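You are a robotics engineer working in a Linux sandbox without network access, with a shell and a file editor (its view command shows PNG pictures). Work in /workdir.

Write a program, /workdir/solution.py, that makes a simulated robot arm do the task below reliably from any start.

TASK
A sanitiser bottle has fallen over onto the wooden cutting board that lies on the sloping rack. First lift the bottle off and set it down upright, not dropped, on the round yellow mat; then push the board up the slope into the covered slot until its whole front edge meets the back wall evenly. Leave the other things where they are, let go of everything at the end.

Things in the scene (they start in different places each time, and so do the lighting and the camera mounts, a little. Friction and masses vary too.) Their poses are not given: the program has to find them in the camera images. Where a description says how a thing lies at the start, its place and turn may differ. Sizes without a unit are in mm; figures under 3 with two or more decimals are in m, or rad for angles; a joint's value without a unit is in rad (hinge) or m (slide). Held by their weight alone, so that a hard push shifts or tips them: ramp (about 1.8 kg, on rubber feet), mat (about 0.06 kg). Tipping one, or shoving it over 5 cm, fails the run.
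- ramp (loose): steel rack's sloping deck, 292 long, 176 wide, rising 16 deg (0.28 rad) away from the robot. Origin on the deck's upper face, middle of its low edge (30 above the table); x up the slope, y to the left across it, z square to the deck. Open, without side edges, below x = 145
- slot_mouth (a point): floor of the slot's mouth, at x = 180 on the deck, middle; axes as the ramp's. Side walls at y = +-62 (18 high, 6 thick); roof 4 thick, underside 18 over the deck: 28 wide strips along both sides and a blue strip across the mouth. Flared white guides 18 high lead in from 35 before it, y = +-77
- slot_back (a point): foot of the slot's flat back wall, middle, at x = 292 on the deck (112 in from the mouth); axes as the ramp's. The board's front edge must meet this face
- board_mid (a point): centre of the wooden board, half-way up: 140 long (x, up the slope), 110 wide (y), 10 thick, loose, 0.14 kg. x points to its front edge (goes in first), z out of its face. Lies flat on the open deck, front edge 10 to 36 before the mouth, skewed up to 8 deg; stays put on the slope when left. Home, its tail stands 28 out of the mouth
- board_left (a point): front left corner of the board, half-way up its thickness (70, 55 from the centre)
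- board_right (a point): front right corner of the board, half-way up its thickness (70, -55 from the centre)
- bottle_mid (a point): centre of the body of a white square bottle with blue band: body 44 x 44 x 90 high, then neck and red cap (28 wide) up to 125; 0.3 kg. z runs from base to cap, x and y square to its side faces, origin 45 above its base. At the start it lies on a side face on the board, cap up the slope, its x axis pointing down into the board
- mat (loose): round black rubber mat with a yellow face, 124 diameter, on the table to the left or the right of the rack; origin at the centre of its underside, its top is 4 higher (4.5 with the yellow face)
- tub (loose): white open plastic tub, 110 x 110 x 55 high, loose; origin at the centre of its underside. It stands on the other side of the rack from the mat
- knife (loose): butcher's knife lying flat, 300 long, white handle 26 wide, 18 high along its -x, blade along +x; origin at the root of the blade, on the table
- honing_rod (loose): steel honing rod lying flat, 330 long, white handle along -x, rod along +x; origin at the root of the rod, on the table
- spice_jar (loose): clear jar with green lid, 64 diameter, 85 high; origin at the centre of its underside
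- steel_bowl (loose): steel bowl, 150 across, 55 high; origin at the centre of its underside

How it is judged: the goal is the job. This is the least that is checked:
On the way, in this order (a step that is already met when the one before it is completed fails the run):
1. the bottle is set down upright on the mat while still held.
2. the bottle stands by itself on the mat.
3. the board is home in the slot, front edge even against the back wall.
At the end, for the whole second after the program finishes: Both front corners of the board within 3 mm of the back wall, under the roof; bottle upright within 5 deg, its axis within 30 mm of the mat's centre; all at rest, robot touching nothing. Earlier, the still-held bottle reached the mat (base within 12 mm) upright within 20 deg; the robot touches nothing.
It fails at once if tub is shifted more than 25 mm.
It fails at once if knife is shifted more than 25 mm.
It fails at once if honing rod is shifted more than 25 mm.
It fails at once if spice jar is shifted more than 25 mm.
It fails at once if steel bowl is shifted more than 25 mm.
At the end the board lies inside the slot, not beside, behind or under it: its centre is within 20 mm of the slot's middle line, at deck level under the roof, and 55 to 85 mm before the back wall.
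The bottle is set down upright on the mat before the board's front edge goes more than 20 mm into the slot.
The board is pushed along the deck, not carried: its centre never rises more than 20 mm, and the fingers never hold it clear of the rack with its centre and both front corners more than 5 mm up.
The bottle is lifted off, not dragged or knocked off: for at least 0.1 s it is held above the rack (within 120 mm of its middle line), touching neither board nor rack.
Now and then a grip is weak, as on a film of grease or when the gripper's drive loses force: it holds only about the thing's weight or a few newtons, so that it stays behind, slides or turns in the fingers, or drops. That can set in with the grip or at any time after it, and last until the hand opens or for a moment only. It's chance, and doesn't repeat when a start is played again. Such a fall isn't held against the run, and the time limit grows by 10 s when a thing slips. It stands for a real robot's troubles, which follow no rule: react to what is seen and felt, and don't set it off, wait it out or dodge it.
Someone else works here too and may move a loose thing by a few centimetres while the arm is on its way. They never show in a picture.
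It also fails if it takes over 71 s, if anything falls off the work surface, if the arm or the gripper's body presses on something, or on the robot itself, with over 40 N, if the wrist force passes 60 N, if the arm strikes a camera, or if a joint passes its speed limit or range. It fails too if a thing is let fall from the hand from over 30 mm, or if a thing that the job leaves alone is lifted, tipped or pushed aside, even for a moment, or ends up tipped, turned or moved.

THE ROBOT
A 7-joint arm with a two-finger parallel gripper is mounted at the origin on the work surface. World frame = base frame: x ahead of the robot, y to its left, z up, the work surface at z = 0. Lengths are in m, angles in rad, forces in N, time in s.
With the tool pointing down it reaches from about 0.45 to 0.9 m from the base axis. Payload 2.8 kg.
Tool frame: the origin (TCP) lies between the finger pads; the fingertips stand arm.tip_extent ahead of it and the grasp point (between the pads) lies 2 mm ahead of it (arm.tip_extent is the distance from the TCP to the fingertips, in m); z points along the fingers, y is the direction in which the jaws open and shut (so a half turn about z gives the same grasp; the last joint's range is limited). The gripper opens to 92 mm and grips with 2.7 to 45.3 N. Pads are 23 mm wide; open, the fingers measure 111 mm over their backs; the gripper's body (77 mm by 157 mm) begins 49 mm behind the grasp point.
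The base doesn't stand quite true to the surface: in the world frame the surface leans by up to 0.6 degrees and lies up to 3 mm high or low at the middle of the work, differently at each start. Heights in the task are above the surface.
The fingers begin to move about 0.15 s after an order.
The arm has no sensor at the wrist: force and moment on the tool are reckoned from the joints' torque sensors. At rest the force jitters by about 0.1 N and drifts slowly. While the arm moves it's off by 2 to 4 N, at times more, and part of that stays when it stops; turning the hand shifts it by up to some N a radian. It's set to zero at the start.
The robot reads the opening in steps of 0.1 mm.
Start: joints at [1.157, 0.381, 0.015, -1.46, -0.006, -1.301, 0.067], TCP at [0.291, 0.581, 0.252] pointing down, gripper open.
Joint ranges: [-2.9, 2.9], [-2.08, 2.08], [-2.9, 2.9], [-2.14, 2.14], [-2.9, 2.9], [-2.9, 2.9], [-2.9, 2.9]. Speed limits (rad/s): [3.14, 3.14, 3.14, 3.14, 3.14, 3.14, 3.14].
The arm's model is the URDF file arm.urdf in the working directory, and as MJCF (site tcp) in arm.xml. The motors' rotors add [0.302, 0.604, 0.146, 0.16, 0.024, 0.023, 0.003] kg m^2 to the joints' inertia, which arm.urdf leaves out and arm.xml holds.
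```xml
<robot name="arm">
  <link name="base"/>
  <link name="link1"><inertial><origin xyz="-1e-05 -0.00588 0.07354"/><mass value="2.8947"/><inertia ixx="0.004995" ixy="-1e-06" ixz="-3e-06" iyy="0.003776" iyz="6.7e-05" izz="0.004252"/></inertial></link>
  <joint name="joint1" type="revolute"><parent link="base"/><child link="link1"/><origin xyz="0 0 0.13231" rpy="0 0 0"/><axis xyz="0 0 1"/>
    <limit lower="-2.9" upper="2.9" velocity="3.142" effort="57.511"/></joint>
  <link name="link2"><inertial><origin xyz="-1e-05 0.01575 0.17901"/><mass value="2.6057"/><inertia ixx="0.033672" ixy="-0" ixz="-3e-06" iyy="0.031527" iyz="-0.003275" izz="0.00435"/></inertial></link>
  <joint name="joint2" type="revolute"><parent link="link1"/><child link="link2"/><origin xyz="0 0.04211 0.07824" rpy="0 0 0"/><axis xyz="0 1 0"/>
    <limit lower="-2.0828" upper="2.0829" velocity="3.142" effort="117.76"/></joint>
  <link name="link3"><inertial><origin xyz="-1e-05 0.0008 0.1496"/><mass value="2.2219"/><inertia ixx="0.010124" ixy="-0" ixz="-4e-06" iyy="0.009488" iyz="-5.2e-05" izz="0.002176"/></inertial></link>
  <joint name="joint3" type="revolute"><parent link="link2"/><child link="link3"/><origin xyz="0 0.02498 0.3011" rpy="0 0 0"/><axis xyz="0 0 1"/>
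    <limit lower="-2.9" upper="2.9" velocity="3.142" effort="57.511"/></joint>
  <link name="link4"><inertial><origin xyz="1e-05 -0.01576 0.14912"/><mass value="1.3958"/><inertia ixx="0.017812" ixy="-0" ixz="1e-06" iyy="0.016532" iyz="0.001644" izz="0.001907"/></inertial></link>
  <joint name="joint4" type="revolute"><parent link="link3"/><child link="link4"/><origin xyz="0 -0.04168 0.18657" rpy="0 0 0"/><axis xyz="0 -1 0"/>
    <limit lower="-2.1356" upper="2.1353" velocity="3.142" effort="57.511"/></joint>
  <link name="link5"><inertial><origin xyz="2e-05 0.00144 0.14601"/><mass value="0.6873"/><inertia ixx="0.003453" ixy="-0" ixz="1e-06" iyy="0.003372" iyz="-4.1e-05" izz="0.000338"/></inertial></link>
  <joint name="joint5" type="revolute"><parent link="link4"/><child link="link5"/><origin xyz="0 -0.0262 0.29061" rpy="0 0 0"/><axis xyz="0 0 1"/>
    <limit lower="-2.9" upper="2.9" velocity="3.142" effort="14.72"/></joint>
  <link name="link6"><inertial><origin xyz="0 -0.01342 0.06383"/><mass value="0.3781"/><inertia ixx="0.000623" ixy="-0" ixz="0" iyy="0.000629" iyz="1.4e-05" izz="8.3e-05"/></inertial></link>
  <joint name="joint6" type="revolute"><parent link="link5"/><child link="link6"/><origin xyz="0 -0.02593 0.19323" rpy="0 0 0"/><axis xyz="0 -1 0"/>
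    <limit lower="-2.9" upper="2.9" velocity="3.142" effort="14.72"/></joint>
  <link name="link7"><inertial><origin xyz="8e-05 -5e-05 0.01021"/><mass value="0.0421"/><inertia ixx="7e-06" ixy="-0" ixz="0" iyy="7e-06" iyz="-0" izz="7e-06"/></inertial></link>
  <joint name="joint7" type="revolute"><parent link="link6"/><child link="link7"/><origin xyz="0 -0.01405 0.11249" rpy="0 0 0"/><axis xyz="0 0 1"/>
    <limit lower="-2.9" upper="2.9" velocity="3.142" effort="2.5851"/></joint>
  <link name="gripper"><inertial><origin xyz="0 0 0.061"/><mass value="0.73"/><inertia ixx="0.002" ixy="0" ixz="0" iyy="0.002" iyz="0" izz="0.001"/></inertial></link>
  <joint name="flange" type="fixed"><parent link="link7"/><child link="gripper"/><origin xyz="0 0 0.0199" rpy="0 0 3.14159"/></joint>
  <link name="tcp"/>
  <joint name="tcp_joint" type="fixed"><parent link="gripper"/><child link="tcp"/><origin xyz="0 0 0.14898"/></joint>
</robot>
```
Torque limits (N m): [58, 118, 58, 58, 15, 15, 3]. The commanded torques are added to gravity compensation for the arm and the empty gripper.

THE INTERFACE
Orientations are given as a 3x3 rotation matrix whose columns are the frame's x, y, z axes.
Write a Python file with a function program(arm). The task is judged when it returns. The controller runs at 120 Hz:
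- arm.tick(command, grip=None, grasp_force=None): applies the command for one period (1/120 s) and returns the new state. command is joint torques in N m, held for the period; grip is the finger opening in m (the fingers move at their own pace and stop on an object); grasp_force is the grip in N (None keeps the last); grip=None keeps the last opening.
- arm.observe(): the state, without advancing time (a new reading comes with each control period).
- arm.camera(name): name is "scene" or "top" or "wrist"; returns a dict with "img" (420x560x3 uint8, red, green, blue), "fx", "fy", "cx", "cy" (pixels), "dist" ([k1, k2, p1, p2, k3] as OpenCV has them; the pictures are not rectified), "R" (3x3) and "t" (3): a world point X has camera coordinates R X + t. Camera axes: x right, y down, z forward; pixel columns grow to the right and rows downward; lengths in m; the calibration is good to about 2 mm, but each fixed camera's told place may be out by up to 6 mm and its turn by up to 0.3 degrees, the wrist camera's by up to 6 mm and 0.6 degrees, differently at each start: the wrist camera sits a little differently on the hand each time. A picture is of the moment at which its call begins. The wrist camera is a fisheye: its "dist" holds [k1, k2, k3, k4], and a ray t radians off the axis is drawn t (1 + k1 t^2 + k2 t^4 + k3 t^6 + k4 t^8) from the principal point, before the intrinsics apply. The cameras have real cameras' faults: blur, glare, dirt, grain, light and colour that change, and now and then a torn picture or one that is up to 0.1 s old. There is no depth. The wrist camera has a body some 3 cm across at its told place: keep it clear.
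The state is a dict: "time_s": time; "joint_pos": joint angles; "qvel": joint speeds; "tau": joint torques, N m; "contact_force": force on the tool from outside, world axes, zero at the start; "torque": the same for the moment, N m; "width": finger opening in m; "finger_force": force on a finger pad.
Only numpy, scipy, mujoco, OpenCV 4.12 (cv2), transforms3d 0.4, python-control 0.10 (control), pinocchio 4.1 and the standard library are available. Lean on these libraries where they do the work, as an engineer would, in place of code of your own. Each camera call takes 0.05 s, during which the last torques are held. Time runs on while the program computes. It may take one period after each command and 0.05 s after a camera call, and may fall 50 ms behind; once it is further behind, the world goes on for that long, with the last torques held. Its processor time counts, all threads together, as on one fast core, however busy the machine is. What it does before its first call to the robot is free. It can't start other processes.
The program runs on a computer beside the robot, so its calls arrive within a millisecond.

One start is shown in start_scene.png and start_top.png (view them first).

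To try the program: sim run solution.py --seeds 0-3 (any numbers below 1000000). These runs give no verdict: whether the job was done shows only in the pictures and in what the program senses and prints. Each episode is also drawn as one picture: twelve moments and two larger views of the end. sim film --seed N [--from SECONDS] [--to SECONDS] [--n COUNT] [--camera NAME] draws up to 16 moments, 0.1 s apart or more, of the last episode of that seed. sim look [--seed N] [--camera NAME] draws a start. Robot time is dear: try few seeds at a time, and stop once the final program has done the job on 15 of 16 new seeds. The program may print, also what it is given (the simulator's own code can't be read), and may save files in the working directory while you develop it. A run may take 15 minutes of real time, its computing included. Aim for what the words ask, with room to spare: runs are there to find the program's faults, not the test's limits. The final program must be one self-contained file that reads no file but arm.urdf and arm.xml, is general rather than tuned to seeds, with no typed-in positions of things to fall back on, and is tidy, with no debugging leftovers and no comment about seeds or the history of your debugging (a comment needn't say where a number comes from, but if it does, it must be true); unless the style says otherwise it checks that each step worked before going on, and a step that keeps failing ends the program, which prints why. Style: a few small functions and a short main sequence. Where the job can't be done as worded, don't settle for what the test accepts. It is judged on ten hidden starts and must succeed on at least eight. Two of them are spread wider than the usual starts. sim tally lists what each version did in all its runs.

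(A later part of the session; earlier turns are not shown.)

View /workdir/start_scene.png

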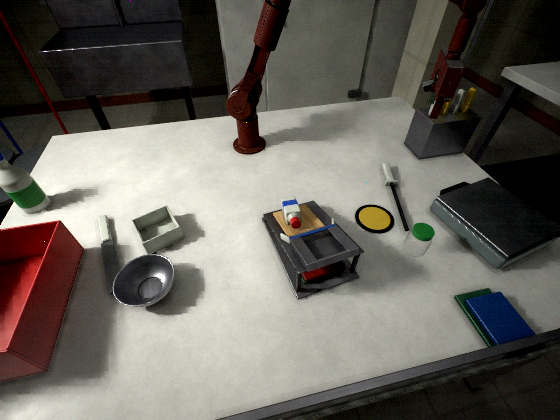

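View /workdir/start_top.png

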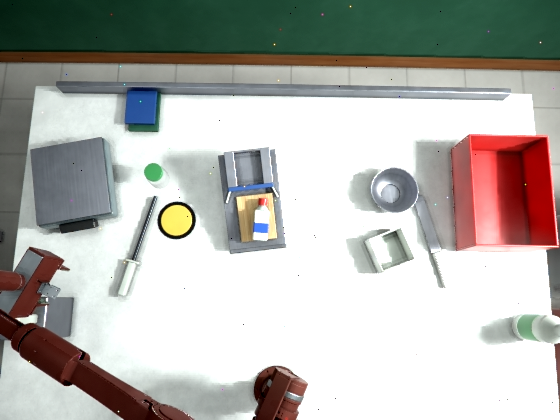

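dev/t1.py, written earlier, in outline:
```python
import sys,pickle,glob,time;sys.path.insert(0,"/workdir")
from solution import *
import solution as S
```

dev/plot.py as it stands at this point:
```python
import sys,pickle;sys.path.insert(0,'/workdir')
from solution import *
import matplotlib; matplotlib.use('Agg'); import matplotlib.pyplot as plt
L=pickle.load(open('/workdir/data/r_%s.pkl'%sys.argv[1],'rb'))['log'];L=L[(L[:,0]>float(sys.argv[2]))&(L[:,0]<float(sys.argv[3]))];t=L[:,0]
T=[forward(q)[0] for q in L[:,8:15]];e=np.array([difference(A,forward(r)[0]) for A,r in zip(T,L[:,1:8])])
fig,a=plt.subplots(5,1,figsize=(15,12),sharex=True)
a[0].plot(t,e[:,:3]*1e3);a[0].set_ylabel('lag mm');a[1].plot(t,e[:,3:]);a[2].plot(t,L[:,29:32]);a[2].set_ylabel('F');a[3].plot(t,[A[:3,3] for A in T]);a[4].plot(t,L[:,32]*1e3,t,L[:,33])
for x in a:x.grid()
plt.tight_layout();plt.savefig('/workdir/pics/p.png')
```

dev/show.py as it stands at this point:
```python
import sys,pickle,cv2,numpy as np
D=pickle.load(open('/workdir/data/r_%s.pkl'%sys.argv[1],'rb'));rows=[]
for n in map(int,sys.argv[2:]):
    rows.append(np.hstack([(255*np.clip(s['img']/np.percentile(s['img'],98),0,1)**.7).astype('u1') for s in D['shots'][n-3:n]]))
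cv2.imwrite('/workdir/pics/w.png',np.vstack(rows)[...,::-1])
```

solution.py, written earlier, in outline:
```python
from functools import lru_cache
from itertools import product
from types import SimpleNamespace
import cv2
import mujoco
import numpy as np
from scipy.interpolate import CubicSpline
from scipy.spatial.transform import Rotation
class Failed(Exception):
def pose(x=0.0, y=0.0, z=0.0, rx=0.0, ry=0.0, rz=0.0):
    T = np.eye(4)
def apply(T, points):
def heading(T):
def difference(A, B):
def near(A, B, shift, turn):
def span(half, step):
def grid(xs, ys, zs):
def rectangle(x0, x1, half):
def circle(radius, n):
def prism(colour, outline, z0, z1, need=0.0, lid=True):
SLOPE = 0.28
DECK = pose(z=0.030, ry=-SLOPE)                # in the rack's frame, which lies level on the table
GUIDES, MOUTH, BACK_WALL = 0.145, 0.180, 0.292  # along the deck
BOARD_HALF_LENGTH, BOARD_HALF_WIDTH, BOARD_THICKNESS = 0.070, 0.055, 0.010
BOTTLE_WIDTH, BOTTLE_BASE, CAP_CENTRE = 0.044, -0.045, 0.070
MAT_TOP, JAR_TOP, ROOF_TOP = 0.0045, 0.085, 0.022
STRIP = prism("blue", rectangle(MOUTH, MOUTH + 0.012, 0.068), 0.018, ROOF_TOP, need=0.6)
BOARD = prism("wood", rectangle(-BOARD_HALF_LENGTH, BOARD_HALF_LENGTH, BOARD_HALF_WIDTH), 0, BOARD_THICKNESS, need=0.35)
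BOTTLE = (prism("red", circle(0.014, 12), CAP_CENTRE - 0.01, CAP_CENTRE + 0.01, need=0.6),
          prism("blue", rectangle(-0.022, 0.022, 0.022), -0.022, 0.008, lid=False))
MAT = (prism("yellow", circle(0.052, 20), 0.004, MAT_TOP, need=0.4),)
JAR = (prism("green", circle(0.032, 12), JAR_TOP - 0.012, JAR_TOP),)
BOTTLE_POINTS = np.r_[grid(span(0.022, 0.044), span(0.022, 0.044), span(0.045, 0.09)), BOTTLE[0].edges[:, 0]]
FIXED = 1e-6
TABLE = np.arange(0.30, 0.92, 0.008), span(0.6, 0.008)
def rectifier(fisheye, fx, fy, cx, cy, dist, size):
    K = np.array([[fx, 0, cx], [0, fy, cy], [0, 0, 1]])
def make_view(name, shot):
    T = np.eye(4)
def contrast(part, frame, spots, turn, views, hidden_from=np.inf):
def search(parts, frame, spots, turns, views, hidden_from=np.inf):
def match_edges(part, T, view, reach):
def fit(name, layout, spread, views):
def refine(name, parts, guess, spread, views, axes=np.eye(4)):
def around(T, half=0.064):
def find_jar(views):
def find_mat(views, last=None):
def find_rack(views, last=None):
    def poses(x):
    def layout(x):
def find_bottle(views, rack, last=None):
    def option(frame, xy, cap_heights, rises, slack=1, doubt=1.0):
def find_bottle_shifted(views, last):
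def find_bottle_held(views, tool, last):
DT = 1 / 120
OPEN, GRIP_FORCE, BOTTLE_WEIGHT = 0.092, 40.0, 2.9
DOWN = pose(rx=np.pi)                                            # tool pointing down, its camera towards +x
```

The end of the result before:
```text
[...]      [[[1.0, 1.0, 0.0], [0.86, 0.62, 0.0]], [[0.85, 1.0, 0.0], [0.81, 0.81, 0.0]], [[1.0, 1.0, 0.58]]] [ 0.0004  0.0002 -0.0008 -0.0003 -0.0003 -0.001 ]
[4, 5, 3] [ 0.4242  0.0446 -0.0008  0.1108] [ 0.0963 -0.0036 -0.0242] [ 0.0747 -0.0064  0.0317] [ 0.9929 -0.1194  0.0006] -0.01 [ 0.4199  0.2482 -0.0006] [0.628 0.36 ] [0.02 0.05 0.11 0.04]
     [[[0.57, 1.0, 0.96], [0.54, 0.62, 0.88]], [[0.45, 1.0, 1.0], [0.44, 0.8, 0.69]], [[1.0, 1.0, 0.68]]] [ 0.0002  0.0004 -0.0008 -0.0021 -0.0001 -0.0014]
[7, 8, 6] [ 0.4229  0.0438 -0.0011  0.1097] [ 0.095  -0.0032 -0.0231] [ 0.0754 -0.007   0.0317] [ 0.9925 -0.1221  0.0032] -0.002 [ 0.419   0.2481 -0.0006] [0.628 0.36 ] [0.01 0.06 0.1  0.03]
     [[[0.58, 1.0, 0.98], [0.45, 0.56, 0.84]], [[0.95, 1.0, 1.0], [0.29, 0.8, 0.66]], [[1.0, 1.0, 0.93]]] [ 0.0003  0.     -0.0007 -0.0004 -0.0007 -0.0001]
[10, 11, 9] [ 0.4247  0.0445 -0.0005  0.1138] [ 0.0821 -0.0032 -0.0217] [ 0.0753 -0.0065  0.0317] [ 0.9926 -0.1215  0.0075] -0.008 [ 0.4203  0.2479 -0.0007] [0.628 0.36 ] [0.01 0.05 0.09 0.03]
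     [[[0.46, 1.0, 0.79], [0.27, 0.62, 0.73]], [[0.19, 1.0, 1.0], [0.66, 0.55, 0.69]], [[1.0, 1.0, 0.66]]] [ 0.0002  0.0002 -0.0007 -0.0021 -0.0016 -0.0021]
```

```bash
cd /workdir; cat > dev/t6.py <<'E'
from t1 import *
D=pickle.load(open('data/r_%s.pkl'%sys.argv[1],'rb'));rows=[];rack=None
for n in map(int,sys.argv[2:]):
    sh=D['shots'][n-3:n];vs=[make_view(s['name'],s) for s in sh]
    try: rack,bd=find_rack(vs,rack);print(wall_gap(bd))
    except Failed: pass
    rows.append(draw(vs,sh,[fit.debug]))
    rows.append(draw(vs,[dict(s,img=np.clip(np.dstack([v.map('wood')]*2+[v.map('blue')])*400,0,255).astype('u1'),dist=[0]*5 if v.name!='wrist' else [1/3,2/15,17/315,.02]) for s,v in zip(sh,vs)],[fit.debug]))
cv2.imwrite('pics/w.png',np.vstack(rows)[...,::-1])
E
python dev/t6.py 27667 3; sim run dev/wrap.py --seeds 3
```

View /workdir/pics/w.png

```text
0.1399147047538036
seed 3: ran (54.93 s, 1.12 s of it while the program computed)
  peaks (forces smoothed over 0.04 s; joint_speed as a share of its limit): {'wrist_N': 12.79, 'joint_speed': 0.48}; upsets: ['mat was moved 25 mm at 1.7 s']
  printed:
    stand_bottle: the bottle slides in the grip
    stand_bottle: the bottle slides in the grip
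    The bottle stands on the mat and the board is home.
    tag 45406
seed 3 drawn, picture: /workdir/pics/film_7_3.png
1 run
```

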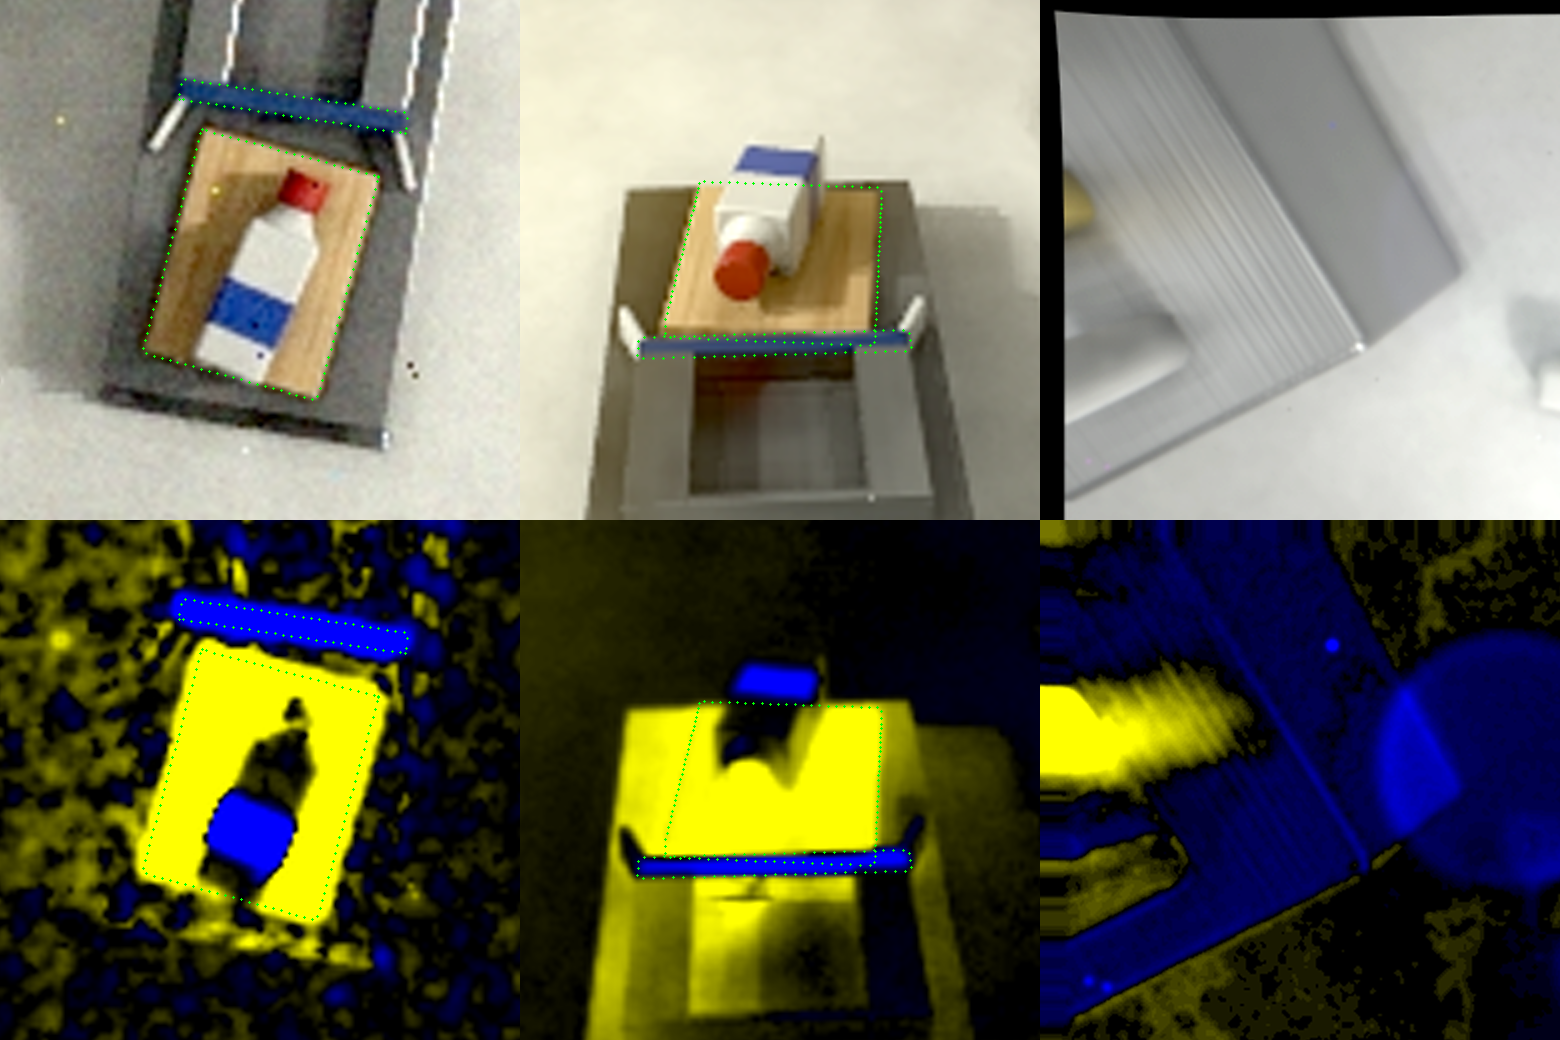

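```bash
cd /workdir; cat data/r_45406.txt; python dev/plot.py 45406 39 55; python dev/show.py 45406 21 24 45
```

View /workdir/pics/film_7_3.png

View /workdir/pics/p.png

View /workdir/pics/w.png

```text
0.26-0.38 find_rack [ 0.4364 -0.0098 -0.0001] z[ 0. -0.  1.] h0.134 | [ 0.0911  0.0001 -0.    ] z[ 0. -0.  1.] h-0.023 [[1.0, 1.0, 0.0], [0.89, 0.24, 0.0]] shot3
0.64-0.64 find_mat [ 0.4523  0.24   -0.0006] z[-0.  0.  1.] h0.000 [[1.0, 1.0, 0.53]] shot6
0.64-0.64 find_jar [0.644 0.344 0.   ] z[0. 0. 1.] h0.000 [[1.0, 1.0, 0.53]] shot6
0.90-0.97 find_bottle [0.4963 0.0131 0.0809] z[0.929 0.235 0.286] h0.126 [[1.0, 1.0, 0.0], [1.0, 0.91, 0.0]] shot9
3.17-3.27 find_rack [ 0.4362 -0.0095  0.0002] z[ 0. -0.  1.] h0.132 | [ 0.0906  0.0015 -0.    ] z[ 0. -0.  1.] h-0.015 [[0.38, 1.0, 1.0], [0.44, 0.34, 0.88]] shot12
3.53-3.63 find_bottle [0.4958 0.0141 0.0811] z[0.927 0.246 0.282] h0.137 [[0.05, 1.0, 1.0], [0.83, 0.91, 0.81]] shot15
3.63-3.63 choose [0.5018 0.0159 0.0881] z[-0.291 -0.107 -0.951] h0.238 w=0.0916 shot15
5.88-5.88 find_bottle_shifted [0.4961 0.0141 0.0801] z[0.926 0.25  0.282] h0.140 [[0.07, 1.0, 1.0], [1.0, 0.92, 1.0]] shot18
5.88-7.21 feel False w=0.0916 shot18
7.21-7.72 grip None w=0.0438 shot18
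7.97-7.97 find_bottle_held [-0.0028  0.0001  0.0097] z[ 0.826 -0.    -0.563] h-0.000 [[0.2, 1.0, 0.95], [0.83, 0.02, 0.83]] shot21
8.92-8.92 find_bottle_held [0.0058 0.0001 0.0347] z[ 0.813 -0.    -0.583] h-0.000 [[0.07, 1.0, 0.99], [0.63, 0.66, 0.96]] shot24
8.92-9.79 feel False w=0.0439 shot24
9.79-10.37 grip None w=0.0915 shot24
8.92-11.21 let_go None w=0.0916 shot24
11.47-11.55 find_bottle [0.4953 0.0138 0.0808] z[0.927 0.251 0.279] h0.136 [[0.05, 1.0, 1.0], [1.0, 0.92, 1.0]] shot27
13.07-13.12 find_rack [ 0.4361 -0.0095  0.0001] z[ 0. -0.  1.] h0.133 | [ 0.0905  0.0015 -0.    ] z[ 0. -0.  1.] h-0.015 [[0.31, 1.0, 1.0], [0.4, 0.45, 0.89]] shot30
13.38-13.48 find_bottle [0.4955 0.014  0.0809] z[0.927 0.247 0.282] h0.136 [[0.1, 1.0, 1.0], [0.77, 0.91, 0.8]] shot33
13.48-13.48 choose [0.5015 0.0158 0.088 ] z[-0.291 -0.108 -0.951] h0.239 w=0.0916 shot33
15.72-15.72 find_bottle_shifted [0.4958 0.014  0.08  ] z[0.926 0.25  0.281] h0.138 [[0.04, 1.0, 1.0], [1.0, 0.92, 1.0]] shot36
15.72-17.06 feel False w=0.0916 shot36
17.06-17.57 grip None w=0.0438 shot36
17.82-17.82 find_bottle_held [-0.003   0.0001  0.0097] z[ 0.826 -0.    -0.563] h-0.000 [[0.19, 1.0, 0.96], [0.82, 0.02, 0.87]] shot39
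18.77-18.77 find_bottle_held [-0.0102  0.      0.0008] z[ 0.917 -0.    -0.399] h-0.000 [[0.09, 1.0, 0.98], [0.85, 0.0, 0.0]] shot42
18.77-19.94 feel True w=0.0438 shot42
19.94-20.52 grip None w=0.0915 shot42
18.77-21.36 let_go None w=0.0916 shot42
21.62-21.71 find_bottle [0.4949 0.0143 0.0807] z[0.927 0.251 0.278] h0.136 [[0.05, 1.0, 1.0], [1.0, 0.92, 1.0]] shot45
23.23-23.23 find_rack [ 0.4361 -0.0095  0.0001] z[ 0. -0.  1.] h0.133 | [ 0.0905  0.0015 -0.    ] z[ 0. -0.  1.] h-0.015 [[0.37, 1.0, 1.0], [0.42, 0.4, 0.89]] shot48
23.53-23.62 find_bottle [0.4953 0.0144 0.0809] z[0.927 0.246 0.282] h0.139 [[0.04, 1.0, 1.0], [0.76, 0.91, 0.8]] shot51
23.62-23.62 choose [0.5013 0.0162 0.0879] z[-0.291 -0.106 -0.951] h0.239 w=0.0916 shot51
25.86-25.86 find_bottle_shifted [0.4956 0.0144 0.08  ] z[0.926 0.25  0.282] h0.143 [[0.09, 1.0, 1.0], [1.0, 0.92, 1.0]] shot54
25.86-27.19 feel False w=0.0916 shot54
27.19-27.70 grip None w=0.0438 shot54
27.96-27.96 find_bottle_held [-0.0029  0.0001  0.0097] z[ 0.826 -0.    -0.563] h-0.000 [[0.18, 1.0, 0.95], [0.84, 0.02, 0.87]] shot57
28.90-28.90 find_bottle_held [-0.0032  0.      0.0101] z[ 0.831 -0.    -0.556] h-0.000 [[0.11, 1.0, 0.98], [0.83, 0.03, 0.92]] shot60
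28.90-28.90 choose [0.4534 0.2336 0.0571] z[-0.144  0.819 -0.556] h1.745 w=0.0438 shot60
32.77-32.77 find_bottle_held [-0.005  -0.      0.0129] z[ 0.84  -0.    -0.542] h-0.000 [[1.0, 1.0, 1.0], [0.18, 0.26, 0.97]] shot63
33.02-33.02 find_mat [ 0.4391  0.261  -0.0003] z[0. 0. 1.] h-0.000 [[0.74, 0.53, 0.28]] shot66
33.02-33.02 choose [0.4406 0.253  0.0604] z[-0.146  0.828 -0.542] h1.745 w=0.0438 shot66
33.83-33.83 find_bottle_held [-0.0051 -0.      0.0121] z[ 0.838 -0.    -0.546] h-0.000 [[1.0, 1.0, 1.0], [0.0, 0.3, 0.74]] shot69
34.08-34.08 find_mat [ 0.4395  0.2616 -0.0006] z[-0.  0.  1.] h-0.000 [[0.58, 0.62, 0.23]] shot72
34.08-35.30 feel True w=0.0438 shot72
35.30-35.88 grip None w=0.0915 shot72
34.08-36.66 let_go None w=0.0916 shot72
36.92-36.92 find_mat [ 0.4393  0.2616 -0.0007] z[-0. -0.  1.] h-0.000 [[0.92, 0.66, 0.75]] shot75
36.92-37.01 find_bottle [0.4372 0.2621 0.0464] z[-0.01   0.007  1.   ] h-1.402 [[1.0, 1.0, 1.0], [0.14, 0.75, 0.97]] shot75
40.24-40.31 find_rack [ 0.4353 -0.0085  0.0005] z[ 0. -0.  1.] h0.132 | [ 0.0907  0.0017 -0.    ] z[ 0. -0.  1.] h-0.012 [[0.04, 1.0, 1.0], [0.26, 0.61, 0.99]] shot78
41.34-42.57 feel True w=0.0720 shot78
40.31-43.11 touch_deck [ 0.436  -0.0084  0.028 ] z[-0.274 -0.036  0.961] h0.132 w=0.0720 shot78
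44.01-44.88 feel False w=0.0720 shot78
44.88-50.12 feel True w=0.0720 shot78
53.54-53.54 find_rack [ 0.4368 -0.0088  0.0011] z[ 0. -0.  1.] h0.132 | [ 0.2227  0.0023 -0.    ] z[ 0. -0.  1.] h0.003 [[0.52, 1.0, 0.98], [0.54, 0.81, 1.0]] shot81
53.54-53.54 wall_gap -0.000538807475660763 w=0.0720 shot81
```

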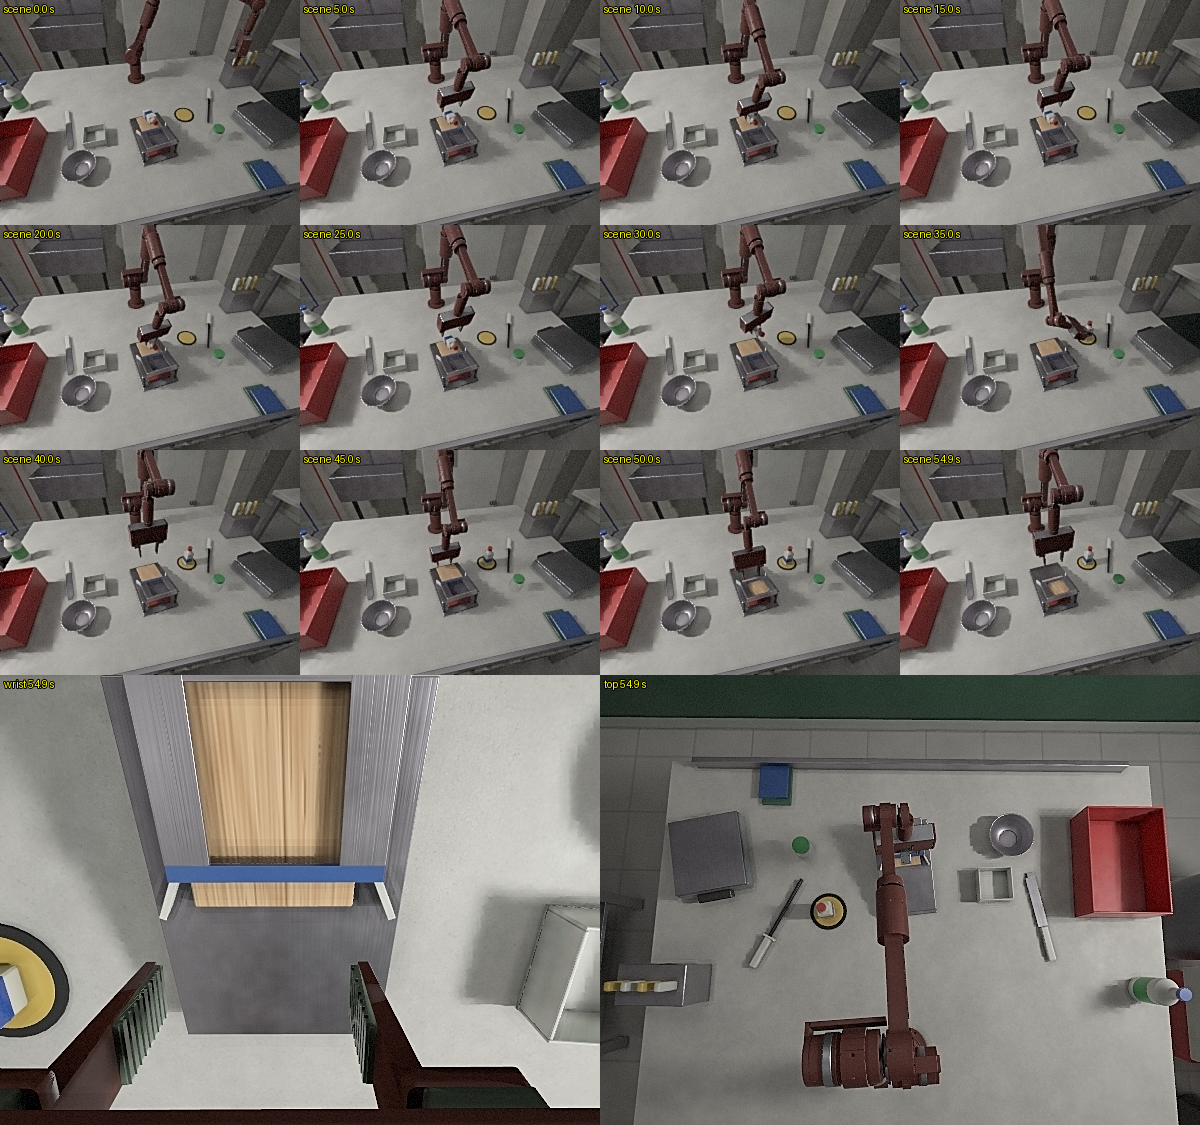

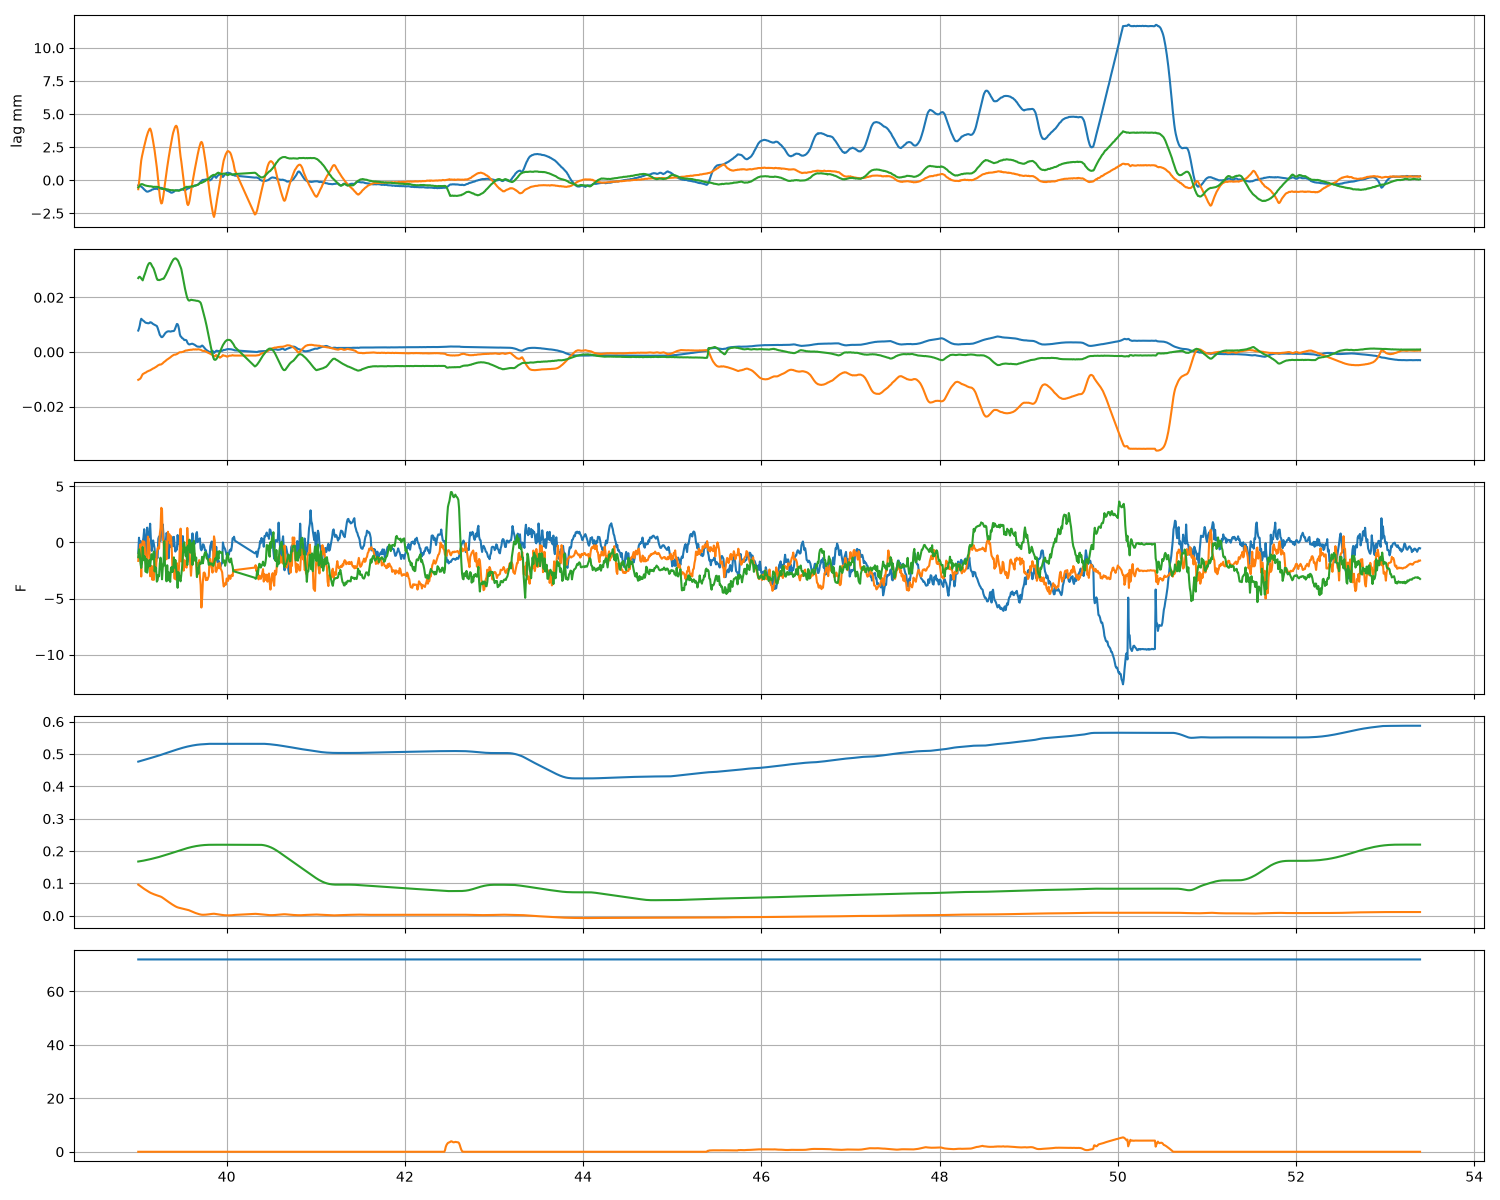

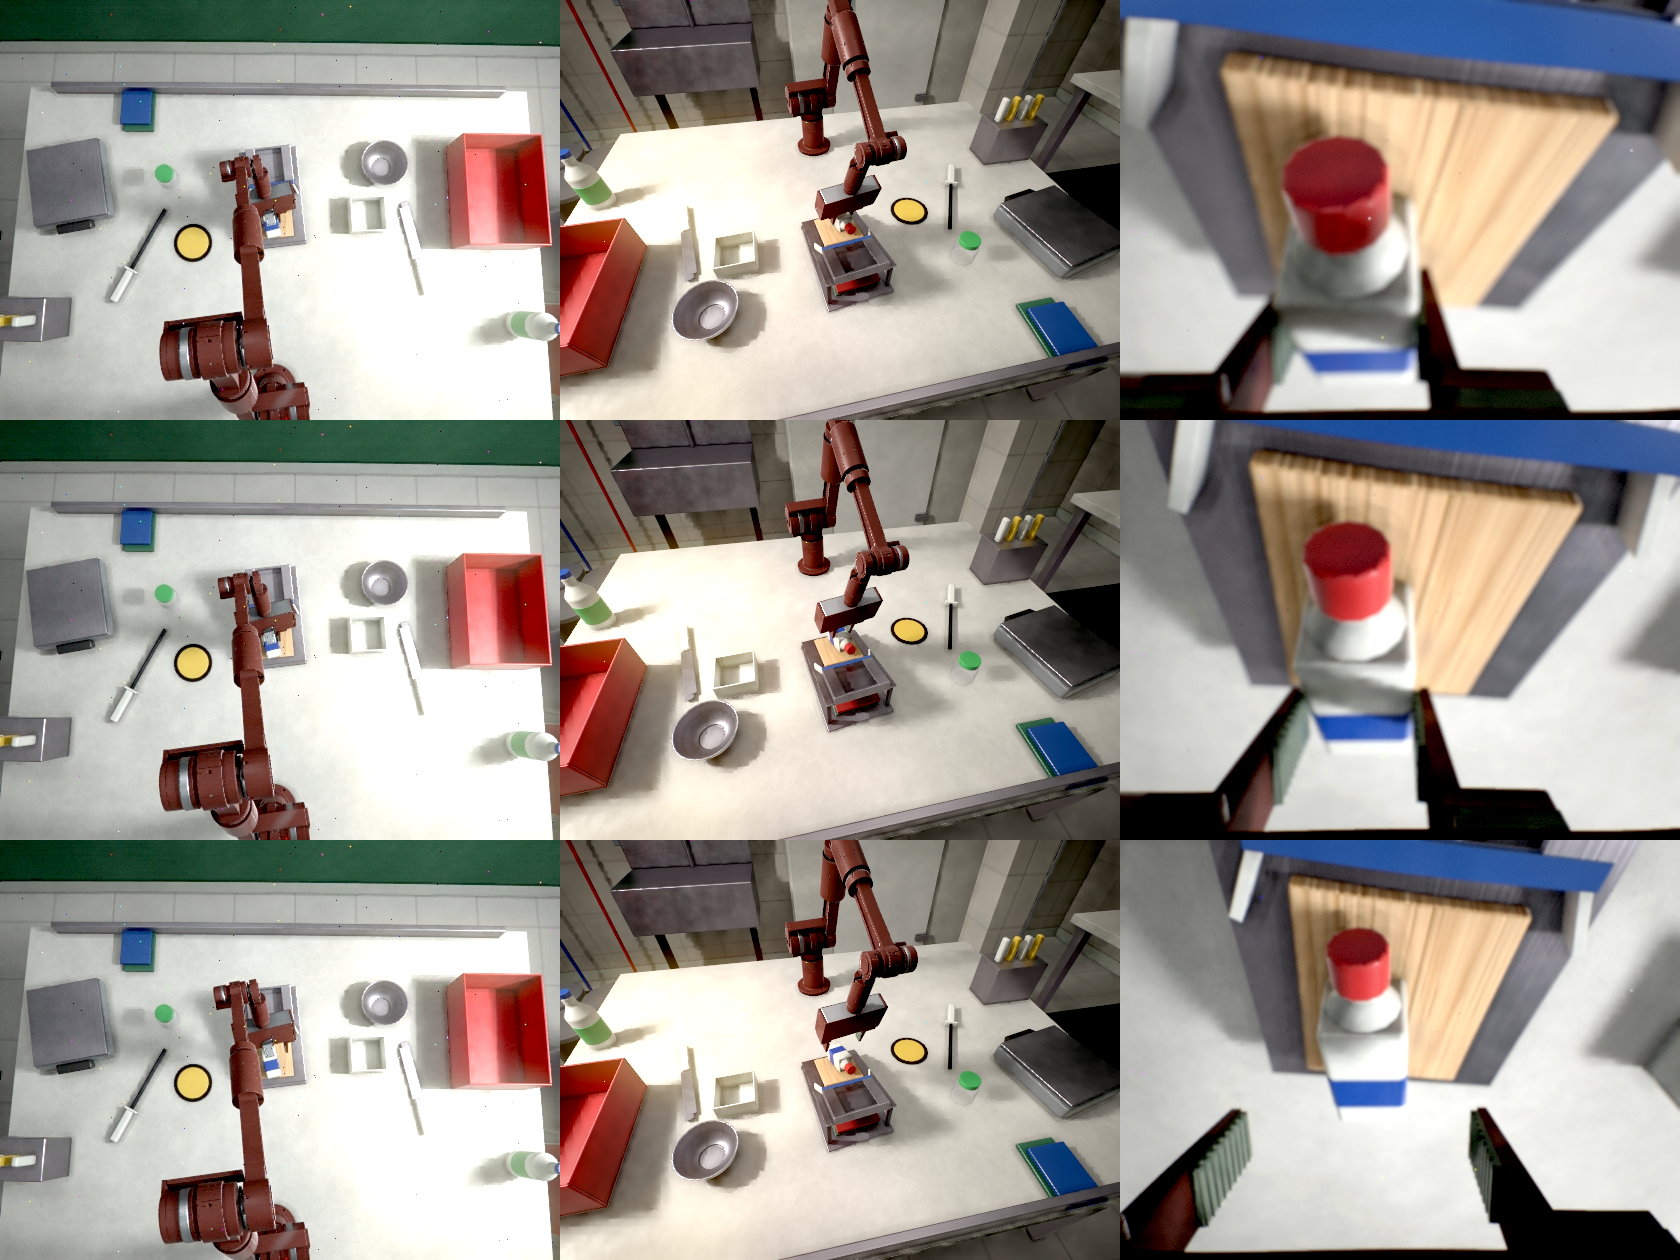

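```bash
cd /workdir; cat > dev/t7.py <<'E'
import sys,pickle;sys.path.insert(0,'/workdir')
from solution import *
import matplotlib; matplotlib.use('Agg'); import matplotlib.pyplot as plt
L=pickle.load(open('/workdir/data/r_45406.pkl','rb'))['log']
fig,a=plt.subplots(5,1,figsize=(15,13))
A=L[(L[:,0]>37)&(L[:,0]<42)];a[0].plot(A[:,0],A[:,1:7]-A[:,8:14]);a[0].legend(range(1,7));a[1].plot(A[:,0],A[:,15:21])
deck=pose(.436,-.0084,.028,rz=.132)@pose(ry=-SLOPE)
A=L[(L[:,0]>41.5)&(L[:,0]<51)];T=np.array([np.linalg.inv(deck)@forward(q)[0]@FINGER_EDGE for q in A[:,8:15]])
a[2].plot(A[:,0],T[:,2,3]*1e3,A[:,0],A[:,33]);a[2].set_ylim(0,12);a[3].plot(A[:,0],T[:,0,3]*1e3);a[4].plot(A[:,0],-T[:,0,2])
for x in a:x.grid()
plt.tight_layout();plt.savefig('/workdir/pics/p.png')
i=np.argmax((A[:,0]>45)&(A[:,33]>.2));print(T[i,:3,3],T[np.argmin(abs(A[:,0]-49.8)),:3,3],T[np.argmin(abs(A[:,0]-50.2)),:3,3])
E
python dev/t7.py
```

View /workdir/pics/p.png

```text
[0.01659376 0.00205695 0.0036431 ] [0.15074794 0.00036328 0.00308999] [0.15074381 0.00043917 0.00297625]
```

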